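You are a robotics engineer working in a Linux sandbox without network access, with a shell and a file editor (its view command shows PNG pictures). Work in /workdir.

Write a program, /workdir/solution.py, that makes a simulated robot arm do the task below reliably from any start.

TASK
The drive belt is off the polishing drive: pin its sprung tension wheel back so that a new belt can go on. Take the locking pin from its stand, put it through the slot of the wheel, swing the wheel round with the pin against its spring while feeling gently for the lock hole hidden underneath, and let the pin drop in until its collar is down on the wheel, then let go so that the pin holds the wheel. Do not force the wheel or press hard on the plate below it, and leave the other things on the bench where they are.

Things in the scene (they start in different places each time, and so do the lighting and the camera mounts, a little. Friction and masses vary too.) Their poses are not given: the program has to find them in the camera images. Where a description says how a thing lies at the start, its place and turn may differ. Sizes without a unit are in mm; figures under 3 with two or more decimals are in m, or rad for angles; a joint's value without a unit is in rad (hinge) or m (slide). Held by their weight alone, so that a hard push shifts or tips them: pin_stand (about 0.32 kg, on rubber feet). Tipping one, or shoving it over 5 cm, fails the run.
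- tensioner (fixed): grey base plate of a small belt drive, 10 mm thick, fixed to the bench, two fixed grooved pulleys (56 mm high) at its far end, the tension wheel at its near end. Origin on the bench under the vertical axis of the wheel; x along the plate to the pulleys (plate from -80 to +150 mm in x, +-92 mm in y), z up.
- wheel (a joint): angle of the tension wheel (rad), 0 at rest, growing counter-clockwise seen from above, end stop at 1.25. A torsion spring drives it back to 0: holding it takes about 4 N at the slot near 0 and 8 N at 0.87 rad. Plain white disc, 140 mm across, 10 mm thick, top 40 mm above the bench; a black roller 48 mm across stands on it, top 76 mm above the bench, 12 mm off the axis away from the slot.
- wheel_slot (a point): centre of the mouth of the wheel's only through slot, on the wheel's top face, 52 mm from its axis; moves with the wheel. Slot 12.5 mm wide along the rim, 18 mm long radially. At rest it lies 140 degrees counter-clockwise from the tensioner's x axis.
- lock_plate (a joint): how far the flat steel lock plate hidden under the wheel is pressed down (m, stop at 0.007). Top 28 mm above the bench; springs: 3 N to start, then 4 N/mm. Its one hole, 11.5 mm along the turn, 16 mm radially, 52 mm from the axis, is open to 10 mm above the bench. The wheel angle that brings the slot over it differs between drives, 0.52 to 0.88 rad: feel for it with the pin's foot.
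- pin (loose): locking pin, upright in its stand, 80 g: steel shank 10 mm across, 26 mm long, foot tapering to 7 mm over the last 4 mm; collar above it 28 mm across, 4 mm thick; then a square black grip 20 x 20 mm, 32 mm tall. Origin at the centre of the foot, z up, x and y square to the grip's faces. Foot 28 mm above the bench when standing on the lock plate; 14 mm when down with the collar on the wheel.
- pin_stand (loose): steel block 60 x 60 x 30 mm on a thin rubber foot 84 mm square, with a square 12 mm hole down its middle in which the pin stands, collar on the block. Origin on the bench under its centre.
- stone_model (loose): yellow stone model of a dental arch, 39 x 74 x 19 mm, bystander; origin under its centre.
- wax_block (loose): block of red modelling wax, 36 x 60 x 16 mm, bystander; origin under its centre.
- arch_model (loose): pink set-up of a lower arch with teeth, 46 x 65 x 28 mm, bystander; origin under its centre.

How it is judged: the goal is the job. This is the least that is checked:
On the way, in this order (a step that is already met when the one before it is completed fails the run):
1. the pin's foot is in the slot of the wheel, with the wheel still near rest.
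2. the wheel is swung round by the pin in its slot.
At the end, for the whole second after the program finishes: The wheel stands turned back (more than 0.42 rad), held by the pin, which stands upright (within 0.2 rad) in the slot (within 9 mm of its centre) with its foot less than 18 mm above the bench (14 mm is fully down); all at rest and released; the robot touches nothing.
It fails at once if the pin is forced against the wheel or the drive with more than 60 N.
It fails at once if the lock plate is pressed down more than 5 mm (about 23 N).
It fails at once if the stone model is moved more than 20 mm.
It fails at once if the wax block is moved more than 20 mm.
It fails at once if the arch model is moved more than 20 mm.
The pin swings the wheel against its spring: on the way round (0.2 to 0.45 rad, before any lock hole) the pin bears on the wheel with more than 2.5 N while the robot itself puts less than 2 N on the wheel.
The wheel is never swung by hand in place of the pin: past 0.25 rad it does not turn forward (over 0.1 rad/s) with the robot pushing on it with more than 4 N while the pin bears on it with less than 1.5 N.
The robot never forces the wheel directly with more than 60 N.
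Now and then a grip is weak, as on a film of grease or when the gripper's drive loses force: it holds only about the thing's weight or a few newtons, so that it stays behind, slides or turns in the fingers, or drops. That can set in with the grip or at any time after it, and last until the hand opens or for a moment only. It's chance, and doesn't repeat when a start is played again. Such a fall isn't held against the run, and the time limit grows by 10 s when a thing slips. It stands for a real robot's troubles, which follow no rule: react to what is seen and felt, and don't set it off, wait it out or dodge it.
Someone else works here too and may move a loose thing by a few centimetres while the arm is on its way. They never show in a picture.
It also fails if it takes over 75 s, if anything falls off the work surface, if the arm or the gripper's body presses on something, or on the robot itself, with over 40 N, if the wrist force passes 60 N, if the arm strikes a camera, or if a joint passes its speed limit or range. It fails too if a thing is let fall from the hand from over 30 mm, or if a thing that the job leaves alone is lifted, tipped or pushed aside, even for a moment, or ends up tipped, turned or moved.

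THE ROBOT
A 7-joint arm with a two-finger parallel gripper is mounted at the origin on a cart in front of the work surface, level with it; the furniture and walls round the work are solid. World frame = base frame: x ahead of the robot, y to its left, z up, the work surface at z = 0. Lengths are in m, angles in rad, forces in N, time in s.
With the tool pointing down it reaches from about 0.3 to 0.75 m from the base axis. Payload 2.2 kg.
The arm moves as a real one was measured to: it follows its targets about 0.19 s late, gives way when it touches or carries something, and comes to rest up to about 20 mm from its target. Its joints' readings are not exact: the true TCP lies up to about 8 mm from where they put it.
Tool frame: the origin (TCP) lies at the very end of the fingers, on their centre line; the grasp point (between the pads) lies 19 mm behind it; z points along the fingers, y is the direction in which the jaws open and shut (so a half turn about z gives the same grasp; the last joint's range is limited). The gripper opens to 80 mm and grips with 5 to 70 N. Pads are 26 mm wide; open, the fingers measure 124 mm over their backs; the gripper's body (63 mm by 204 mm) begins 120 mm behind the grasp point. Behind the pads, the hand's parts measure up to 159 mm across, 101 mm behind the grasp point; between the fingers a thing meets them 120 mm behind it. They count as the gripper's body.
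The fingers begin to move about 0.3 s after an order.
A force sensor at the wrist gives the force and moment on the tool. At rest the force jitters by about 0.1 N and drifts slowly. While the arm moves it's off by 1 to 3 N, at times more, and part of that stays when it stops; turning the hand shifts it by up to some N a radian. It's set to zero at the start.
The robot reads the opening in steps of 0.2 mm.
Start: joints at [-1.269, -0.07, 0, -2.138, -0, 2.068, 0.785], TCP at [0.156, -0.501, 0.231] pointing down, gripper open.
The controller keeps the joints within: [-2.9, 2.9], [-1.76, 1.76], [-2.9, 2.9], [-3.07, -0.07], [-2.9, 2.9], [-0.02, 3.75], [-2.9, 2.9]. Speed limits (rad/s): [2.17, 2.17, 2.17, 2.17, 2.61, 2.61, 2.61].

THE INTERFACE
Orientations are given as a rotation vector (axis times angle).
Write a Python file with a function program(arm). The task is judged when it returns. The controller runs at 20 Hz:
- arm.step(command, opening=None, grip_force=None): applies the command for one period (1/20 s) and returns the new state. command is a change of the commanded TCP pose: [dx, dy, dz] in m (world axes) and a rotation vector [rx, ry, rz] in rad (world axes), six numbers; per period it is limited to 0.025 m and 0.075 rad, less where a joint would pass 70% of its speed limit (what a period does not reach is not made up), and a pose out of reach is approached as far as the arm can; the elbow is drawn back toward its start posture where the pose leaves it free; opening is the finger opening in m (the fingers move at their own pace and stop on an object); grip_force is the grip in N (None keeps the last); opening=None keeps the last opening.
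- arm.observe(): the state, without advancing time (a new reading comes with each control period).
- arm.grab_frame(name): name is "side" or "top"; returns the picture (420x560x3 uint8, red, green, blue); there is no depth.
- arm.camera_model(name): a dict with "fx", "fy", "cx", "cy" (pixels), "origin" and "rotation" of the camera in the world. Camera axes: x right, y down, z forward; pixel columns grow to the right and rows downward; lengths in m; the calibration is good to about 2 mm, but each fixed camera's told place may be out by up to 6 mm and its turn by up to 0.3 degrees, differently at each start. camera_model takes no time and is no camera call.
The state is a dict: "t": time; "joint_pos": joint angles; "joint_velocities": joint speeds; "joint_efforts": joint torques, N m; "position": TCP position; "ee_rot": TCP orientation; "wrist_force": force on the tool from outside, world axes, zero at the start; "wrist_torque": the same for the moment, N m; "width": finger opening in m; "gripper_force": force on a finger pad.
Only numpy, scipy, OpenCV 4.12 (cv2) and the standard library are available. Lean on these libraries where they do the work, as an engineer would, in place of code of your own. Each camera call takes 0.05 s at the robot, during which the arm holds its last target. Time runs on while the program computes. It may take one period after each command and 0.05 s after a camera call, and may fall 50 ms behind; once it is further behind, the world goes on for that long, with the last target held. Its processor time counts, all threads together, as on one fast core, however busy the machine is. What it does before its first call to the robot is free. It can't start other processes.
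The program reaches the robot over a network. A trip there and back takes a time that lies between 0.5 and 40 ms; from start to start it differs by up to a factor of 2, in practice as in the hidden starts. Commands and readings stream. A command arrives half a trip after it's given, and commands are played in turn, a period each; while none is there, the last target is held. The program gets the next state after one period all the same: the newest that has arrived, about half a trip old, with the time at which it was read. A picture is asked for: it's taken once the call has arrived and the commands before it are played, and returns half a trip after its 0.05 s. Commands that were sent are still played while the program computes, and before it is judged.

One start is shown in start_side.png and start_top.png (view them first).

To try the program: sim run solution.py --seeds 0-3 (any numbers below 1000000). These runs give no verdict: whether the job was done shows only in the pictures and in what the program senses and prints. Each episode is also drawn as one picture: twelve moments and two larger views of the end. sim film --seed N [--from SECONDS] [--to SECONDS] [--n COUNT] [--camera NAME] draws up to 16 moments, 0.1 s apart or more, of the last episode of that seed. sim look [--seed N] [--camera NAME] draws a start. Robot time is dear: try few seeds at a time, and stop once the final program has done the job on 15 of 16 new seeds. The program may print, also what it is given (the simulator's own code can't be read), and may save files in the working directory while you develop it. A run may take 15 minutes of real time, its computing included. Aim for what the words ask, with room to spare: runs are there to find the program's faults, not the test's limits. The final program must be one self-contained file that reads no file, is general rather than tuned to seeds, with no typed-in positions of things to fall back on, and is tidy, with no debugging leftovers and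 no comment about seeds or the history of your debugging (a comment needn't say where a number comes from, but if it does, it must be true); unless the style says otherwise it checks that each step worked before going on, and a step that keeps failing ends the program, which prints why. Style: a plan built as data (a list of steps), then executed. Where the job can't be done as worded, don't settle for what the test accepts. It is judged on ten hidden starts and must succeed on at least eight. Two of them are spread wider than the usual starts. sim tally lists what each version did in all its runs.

View /workdir/start_side.png

View /workdir/start_top.png

```bash
cd /workdir; ls -la; sim --help; sim run --help; sim look --help; sim film --help; nproc; python3 -c "import cv2,scipy,numpy;print(cv2.__version__,scipy.__version__,numpy.__version__)"; python3 -c "import matplotlib"
```

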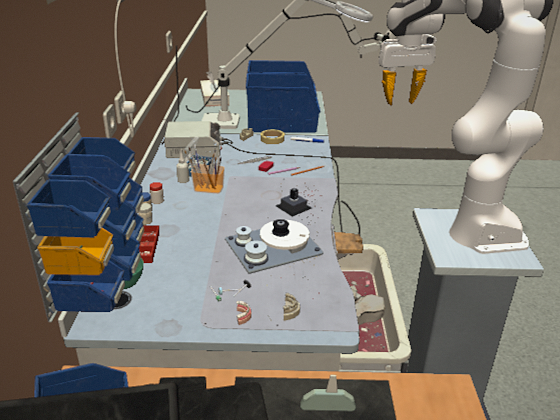

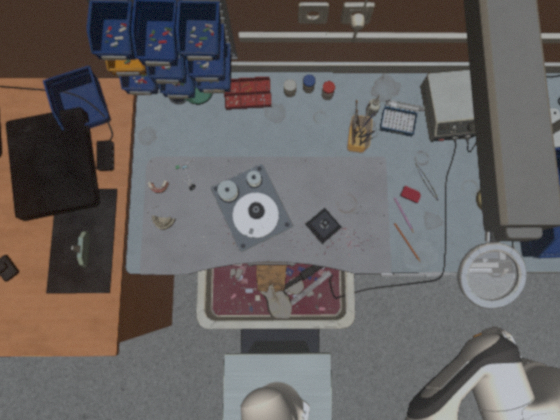

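```text
total 716
drwxr-xr-x  3 agent agent   4096 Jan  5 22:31 .
drwxr-xr-x 23 root  root    4096 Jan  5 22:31 ..
drwxr-xr-x  2 agent agent   4096 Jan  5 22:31 pics
-rw-r--r--  1 agent agent 367229 Jan  1  1970 start_side.png
-rw-r--r--  1 agent agent 351260 Jan  1  1970 start_top.png
usage: sim [-h] {run,look,film,tally} ...

positional arguments:
  {run,look,film,tally}

options:
  -h, --help            show this help message and exit
usage: sim run [-h] [--seeds SEEDS] [--film] program

positional arguments:
  program

options:
  -h, --help     show this help message and exit
  --seeds SEEDS
  --film
usage: sim look [-h] [--seed SEED] [--camera CAMERA]

options:
  -h, --help       show this help message and exit
  --seed SEED
  --camera CAMERA
usage: sim film [-h] [--seed SEED] [--from START] [--to STOP] [--n N]
                [--camera CAMERA]

options:
  -h, --help       show this help message and exit
  --seed SEED
  --from START
  --to STOP
  --n N
  --camera CAMERA
4
4.12.0 1.16.1 2.3.5
Traceback (most recent call last):
  File "<string>", line 1, in <module>
    import matplotlib
ModuleNotFoundError: No module named 'matplotlib'
```

```bash
cd /workdir; mkdir -p d; cat > cap.py <<'E'
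import numpy as np, pickle, time, os
def program(arm):
    o={'s':arm.observe()}
    for c in('side','top'):
        o[c+'_m']=arm.camera_model(c)
        o[c]=[arm.grab_frame(c) for _ in range(6)]
    print(o['s'],o['side_m'],o['top_m'])
    n='d/cap_%d.pkl'%int(abs(o['top_m']['origin'][0])*1e6)
    print(n)
    pickle.dump(o,open(n,'wb'))
E
time sim run cap.py --seeds 0-7; ls d pics
```

```text
seed 0: ran (1.98 s)
  peaks (forces smoothed over 0.04 s; joint_speed as a share of its limit): {'wrist_N': 0.06, 'joint_speed': 0.0}
  printed:
    {'t': 0.0, 'joint_pos': array([-1.26900132e+00, -6.38469499e-02,  2.14076278e-06, -2.13743800e+00,
           -1.49904797e-07,  2.06806233e+00,  7.85002183e-01]), 'joint_velocities': array([-1.14426752e-03, -1.83451399e-04, -1.14072210e-03,  3.15320646e-05,
            4.70712333e-04,  1.66356737e-03,  6.24573623e-05]), 'joint_efforts': array([-3.29898482e-02, -2.88514358e+01, -5.36647345e-02,  2.32006150e+01,
            5.67522208e-01,  2.55348865e+00, -2.09846653e-02]), 'position': array([ 0.15595188, -0.50095952,  0.22808744]), 'ee_rot': array([-2.52749206,  1.86031175,  0.00698717]), 'wrist_force': array([0., 0., 0.]), 'wrist_torque': array([-0.0044577 , -0.00288341, -0.00670509]), 'gripper_force': 0.0, 'width': 0.080586} {'fx': 560.3452838529283, 'fy': 560.3452838529283, 'cx': 280.02934292965506, 'cy': 205.78164588535904, 'origin': array([0.55192663, 1.42792789, 0.90056907]), 'rotation': array([-0.00376459,  2.70790934, -1.56354355])} {'fx': 433.83641404981614, 'fy': 433.83641404981614, 'cx': 290.10104611625417, 'cy': 206.9542849482977, 'origin': array([ 0.34511035, -0.0057803 ,  1.34707964]), 'rotation': array([-2.12478197,  2.11882378, -0.20611707])}
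    d/cap_345110.pkl
seed 1: ran (1.97 s)
  peaks (forces smoothed over 0.04 s; joint_speed as a share of its limit): {'wrist_N': 0.06, 'joint_speed': 0.0}
  printed:
    {'t': 0.0, 'joint_pos': array([-1.26899997e+00, -6.38457161e-02,  2.63284845e-07, -2.13743934e+00,
            2.30396855e-07,  2.06806589e+00,  7.84999522e-01]), 'joint_velocities': array([-0.0009691 ,  0.00026141,  0.00114466,  0.00106781,  0.00062108,
            0.00075432,  0.00040564]), 'joint_efforts': array([-2.82307163e-02, -2.88160234e+01, -3.66406735e-02,  2.32427696e+01,
            5.99067179e-01,  2.56708952e+00, -2.15391292e-02]), 'position': array([ 0.15595184, -0.50095997,  0.22808648]), 'ee_rot': array([-2.52749405,  1.86030941,  0.0069855 ]), 'wrist_force': array([0., 0., 0.]), 'wrist_torque': array([ 0.00661665, -0.01513859,  0.0044789 ]), 'gripper_force': 0.0, 'width': 0.080586} {'fx': 560.3452838529283, 'fy': 560.3452838529283, 'cx': 280.02934292965506, 'cy': 205.78164588535904, 'origin': array([0.56950893, 1.43291949, 0.92377163]), 'rotation': array([ 0.00895946,  2.72604546, -1.55164012])} {'fx': 433.83641404981614, 'fy': 433.83641404981614, 'cx': 290.10104611625417, 'cy': 206.9542849482977, 'origin': array([ 0.34488658, -0.0164709 ,  1.34259589]), 'rotation': array([-2.11639151,  2.15647726, -0.18438811])}
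    d/cap_344886.pkl
seed 2: ran (1.97 s)
  peaks (forces smoothed over 0.04 s; joint_speed as a share of its limit): {'wrist_N': 0.06, 'joint_speed': 0.0}
  printed:
    {'t': 0.0, 'joint_pos': array([-1.26899816e+00, -6.38456701e-02,  1.12914423e-06, -2.13743812e+00,
           -1.23430074e-06,  2.06806697e+00,  7.85000419e-01]), 'joint_velocities': array([ 8.00314236e-04,  7.39341499e-04,  5.69189053e-04, -8.41749963e-04,
            4.73203264e-04,  1.43112695e-04,  3.53600815e-05]), 'joint_efforts': array([ -0.0336287 , -28.84852799,  -0.0895674 ,  23.20022877,
             0.57722383,   2.55589204,  -0.05928884]), 'position': array([ 0.1559531 , -0.50096047,  0.22808711]), 'ee_rot': array([-2.52749831,  1.86030772,  0.00698392]), 'wrist_force': array([0., 0., 0.]), 'wrist_torque': array([ 0.00166638,  0.00869361, -0.00473487]), 'gripper_force': 0.0, 'width': 0.080586} {'fx': 560.3452838529283, 'fy': 560.3452838529283, 'cx': 280.02934292965506, 'cy': 205.78164588535904, 'origin': array([0.574588  , 1.42786684, 0.9188587 ]), 'rotation': array([ 0.00828967,  2.71285199, -1.54054878])} {'fx': 433.83641404981614, 'fy': 433.83641404981614, 'cx': 290.10104611625417, 'cy': 206.9542849482977, 'origin': array([ 0.3311585 , -0.02399546,  1.37146486]), 'rotation': array([-2.08924668,  2.15235094, -0.19269487])}
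    d/cap_331158.pkl
seed 3: ran (1.98 s)
  peaks (forces smoothed over 0.04 s; joint_speed as a share of its limit): {'wrist_N': 0.06, 'joint_speed': 0.0}
  printed:
    {'t': 0.0, 'joint_pos': array([-1.26899947e+00, -6.38459123e-02, -2.15491348e-07, -2.13743828e+00,
            2.04231877e-06,  2.06806518e+00,  7.85000844e-01]), 'joint_velocities': array([ 0.00017504,  0.00097575, -0.00038506, -0.00056285, -0.00010714,
           -0.00088378, -0.00012085]), 'joint_efforts': array([ 2.32417570e-03, -2.88334057e+01, -7.10789407e-02,  2.31678882e+01,
            5.76303170e-01,  2.57644632e+00, -1.41483972e-02]), 'position': array([ 0.15595233, -0.50096008,  0.22808701]), 'ee_rot': array([-2.52749126,  1.86031157,  0.0069833 ]), 'wrist_force': array([0., 0., 0.]), 'wrist_torque': array([-0.00440367, -0.00612189, -0.00936144]), 'gripper_force': 0.0, 'width': 0.080586} {'fx': 560.3452838529283, 'fy': 560.3452838529283, 'cx': 280.02934292965506, 'cy': 205.78164588535904, 'origin': array([0.55154062, 1.42541011, 0.91555521]), 'rotation': array([ 0.07009262, -2.73126331,  1.54875622])} {'fx': 433.83641404981614, 'fy': 433.83641404981614, 'cx': 290.10104611625417, 'cy': 206.9542849482977, 'origin': array([ 0.34640881, -0.02442158,  1.36638176]), 'rotation': array([-2.11501503,  2.14216731, -0.18164626])}
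    d/cap_346408.pkl
seed 4: ran (2.0 s)
  peaks (forces smoothed over 0.04 s; joint_speed as a share of its limit): {'wrist_N': 0.06, 'joint_speed': 0.0}
  printed:
    {'t': 0.0, 'joint_pos': array([-1.26899966e+00, -6.38456595e-02,  7.48983620e-07, -2.13743720e+00,
            5.11225911e-07,  2.06806509e+00,  7.84997922e-01]), 'joint_velocities': array([-0.00029274, -0.00021929, -0.0006986 ,  0.00031404,  0.00035228,
           -0.00039488, -0.00012396]), 'joint_efforts': array([-2.09203260e-02, -2.88771875e+01, -8.40198031e-02,  2.32067230e+01,
            5.60193603e-01,  2.60251183e+00, -6.78675047e-02]), 'position': array([ 0.15595249, -0.50096045,  0.22808737]), 'ee_rot': array([-2.52749664,  1.8603069 ,  0.00698367]), 'wrist_force': array([0., 0., 0.]), 'wrist_torque': array([ 0.0173881 , -0.01248886,  0.01867283]), 'gripper_force': 0.0, 'width': 0.080586} {'fx': 560.3452838529283, 'fy': 560.3452838529283, 'cx': 280.02934292965506, 'cy': 205.78164588535904, 'origin': array([0.55947423, 1.43420087, 0.92489326]), 'rotation': array([ 0.07277846, -2.72033326,  1.56727209])} {'fx': 433.83641404981614, 'fy': 433.83641404981614, 'cx': 290.10104611625417, 'cy': 206.9542849482977, 'origin': array([ 0.34677092, -0.01727301,  1.3391224 ]), 'rotation': array([-2.0874515 ,  2.15483944, -0.21237027])}
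    d/cap_346770.pkl
seed 5: ran (1.97 s)
  peaks (forces smoothed over 0.04 s; joint_speed as a share of its limit): {'wrist_N': 0.06, 'joint_speed': 0.0}
  printed:
    {'t': 0.0, 'joint_pos': array([-1.26899937e+00, -6.38470870e-02,  3.98927168e-07, -2.13744033e+00,
            7.66969254e-07,  2.06806340e+00,  7.84997514e-01]), 'joint_velocities': array([-5.33937620e-04, -7.49178744e-04,  2.15591142e-04,  1.28587525e-05,
            4.20865007e-04, -1.66571628e-03, -8.18463697e-04]), 'joint_efforts': array([-6.14987732e-03, -2.88857886e+01, -5.15637218e-02,  2.31515881e+01,
            5.53803340e-01,  2.54709742e+00, -6.53337552e-03]), 'position': array([ 0.15595201, -0.50095881,  0.22808653]), 'ee_rot': array([-2.52749506,  1.8603053 ,  0.00698773]), 'wrist_force': array([0., 0., 0.]), 'wrist_torque': array([-0.00146949,  0.00393337,  0.00630523]), 'gripper_force': 0.0, 'width': 0.080586} {'fx': 560.3452838529283, 'fy': 560.3452838529283, 'cx': 280.02934292965506, 'cy': 205.78164588535904, 'origin': array([0.58146965, 1.42355308, 0.90864684]), 'rotation': array([ 0.0308114 ,  2.72562328, -1.54226379])} {'fx': 433.83641404981614, 'fy': 433.83641404981614, 'cx': 290.10104611625417, 'cy': 206.9542849482977, 'origin': array([ 0.32015913, -0.01770737,  1.37052171]), 'rotation': array([-2.09585066,  2.13813793, -0.21532666])}
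    d/cap_320159.pkl
seed 6: ran (2.0 s)
  peaks (forces smoothed over 0.04 s; joint_speed as a share of its limit): {'wrist_N': 0.06, 'joint_speed': 0.0}
  printed:
    {'t': 0.0, 'joint_pos': array([-1.26900144e+00, -6.38473081e-02,  3.50301077e-07, -2.13743885e+00,
           -1.68170417e-06,  2.06806674e+00,  7.84999844e-01]), 'joint_velocities': array([ 1.32566261e-04, -3.13065322e-04, -5.30924269e-04,  4.02643548e-04,
            1.36665537e-04, -4.68065754e-04, -1.05169651e-05]), 'joint_efforts': array([ 9.11115973e-03, -2.88178584e+01, -5.21534494e-02,  2.32069677e+01,
            5.38155476e-01,  2.57404400e+00, -4.62634188e-02]), 'position': array([ 0.15595091, -0.50096093,  0.22808761]), 'ee_rot': array([-2.52749581,  1.86031224,  0.00698337]), 'wrist_force': array([0., 0., 0.]), 'wrist_torque': array([0.00764978, 0.00278384, 0.00354802]), 'gripper_force': 0.0, 'width': 0.080586} {'fx': 560.3452838529283, 'fy': 560.3452838529283, 'cx': 280.02934292965506, 'cy': 205.78164588535904, 'origin': array([0.5545614 , 1.42209987, 0.92596698]), 'rotation': array([-0.02083343,  2.73257968, -1.53114732])} {'fx': 433.83641404981614, 'fy': 433.83641404981614, 'cx': 290.10104611625417, 'cy': 206.9542849482977, 'origin': array([ 0.32804843, -0.03563547,  1.36773634]), 'rotation': array([-2.15010418,  2.09815041, -0.19194197])}
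    d/cap_328048.pkl
seed 7: ran (1.97 s)
  peaks (forces smoothed over 0.04 s; joint_speed as a share of its limit): {'wrist_N': 0.06, 'joint_speed': 0.0}
  printed:
    {'t': 0.0, 'joint_pos': array([-1.26900095e+00, -6.38456135e-02,  6.34540756e-08, -2.13744085e+00,
            5.22078553e-07,  2.06806383e+00,  7.84999773e-01]), 'joint_velocities': array([ 0.00010782,  0.00041779,  0.00083434, -0.00065497,  0.00033427,
            0.0003137 , -0.00057253]), 'joint_efforts': array([ 3.96730082e-02, -2.88730832e+01, -1.11049837e-01,  2.32397382e+01,
            5.57589879e-01,  2.51541665e+00, -1.83819244e-02]), 'position': array([ 0.15595093, -0.5009589 ,  0.22808555]), 'ee_rot': array([-2.52749066,  1.86030997,  0.00698987]), 'wrist_force': array([0., 0., 0.]), 'wrist_torque': array([-0.00933789,  0.00625345,  0.01694098]), 'gripper_force': 0.0, 'width': 0.080586} {'fx': 560.3452838529283, 'fy': 560.3452838529283, 'cx': 280.02934292965506, 'cy': 205.78164588535904, 'origin': array([0.55331323, 1.40864293, 0.89412001]), 'rotation': array([ 0.05622891, -2.72049365,  1.56741828])} {'fx': 433.83641404981614, 'fy': 433.83641404981614, 'cx': 290.10104611625417, 'cy': 206.9542849482977, 'origin': array([ 0.34560933, -0.00624284,  1.33819386]), 'rotation': array([-2.13033014,  2.15612256, -0.21631254])}
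    d/cap_345609.pkl
8 run
d:
cap_320159.pkl
cap_328048.pkl
cap_331158.pkl
cap_344886.pkl
cap_345110.pkl
cap_345609.pkl
cap_346408.pkl
cap_346770.pkl

pics:

real	0m20.546s
user	0m0.025s
sys	0m0.004s
```

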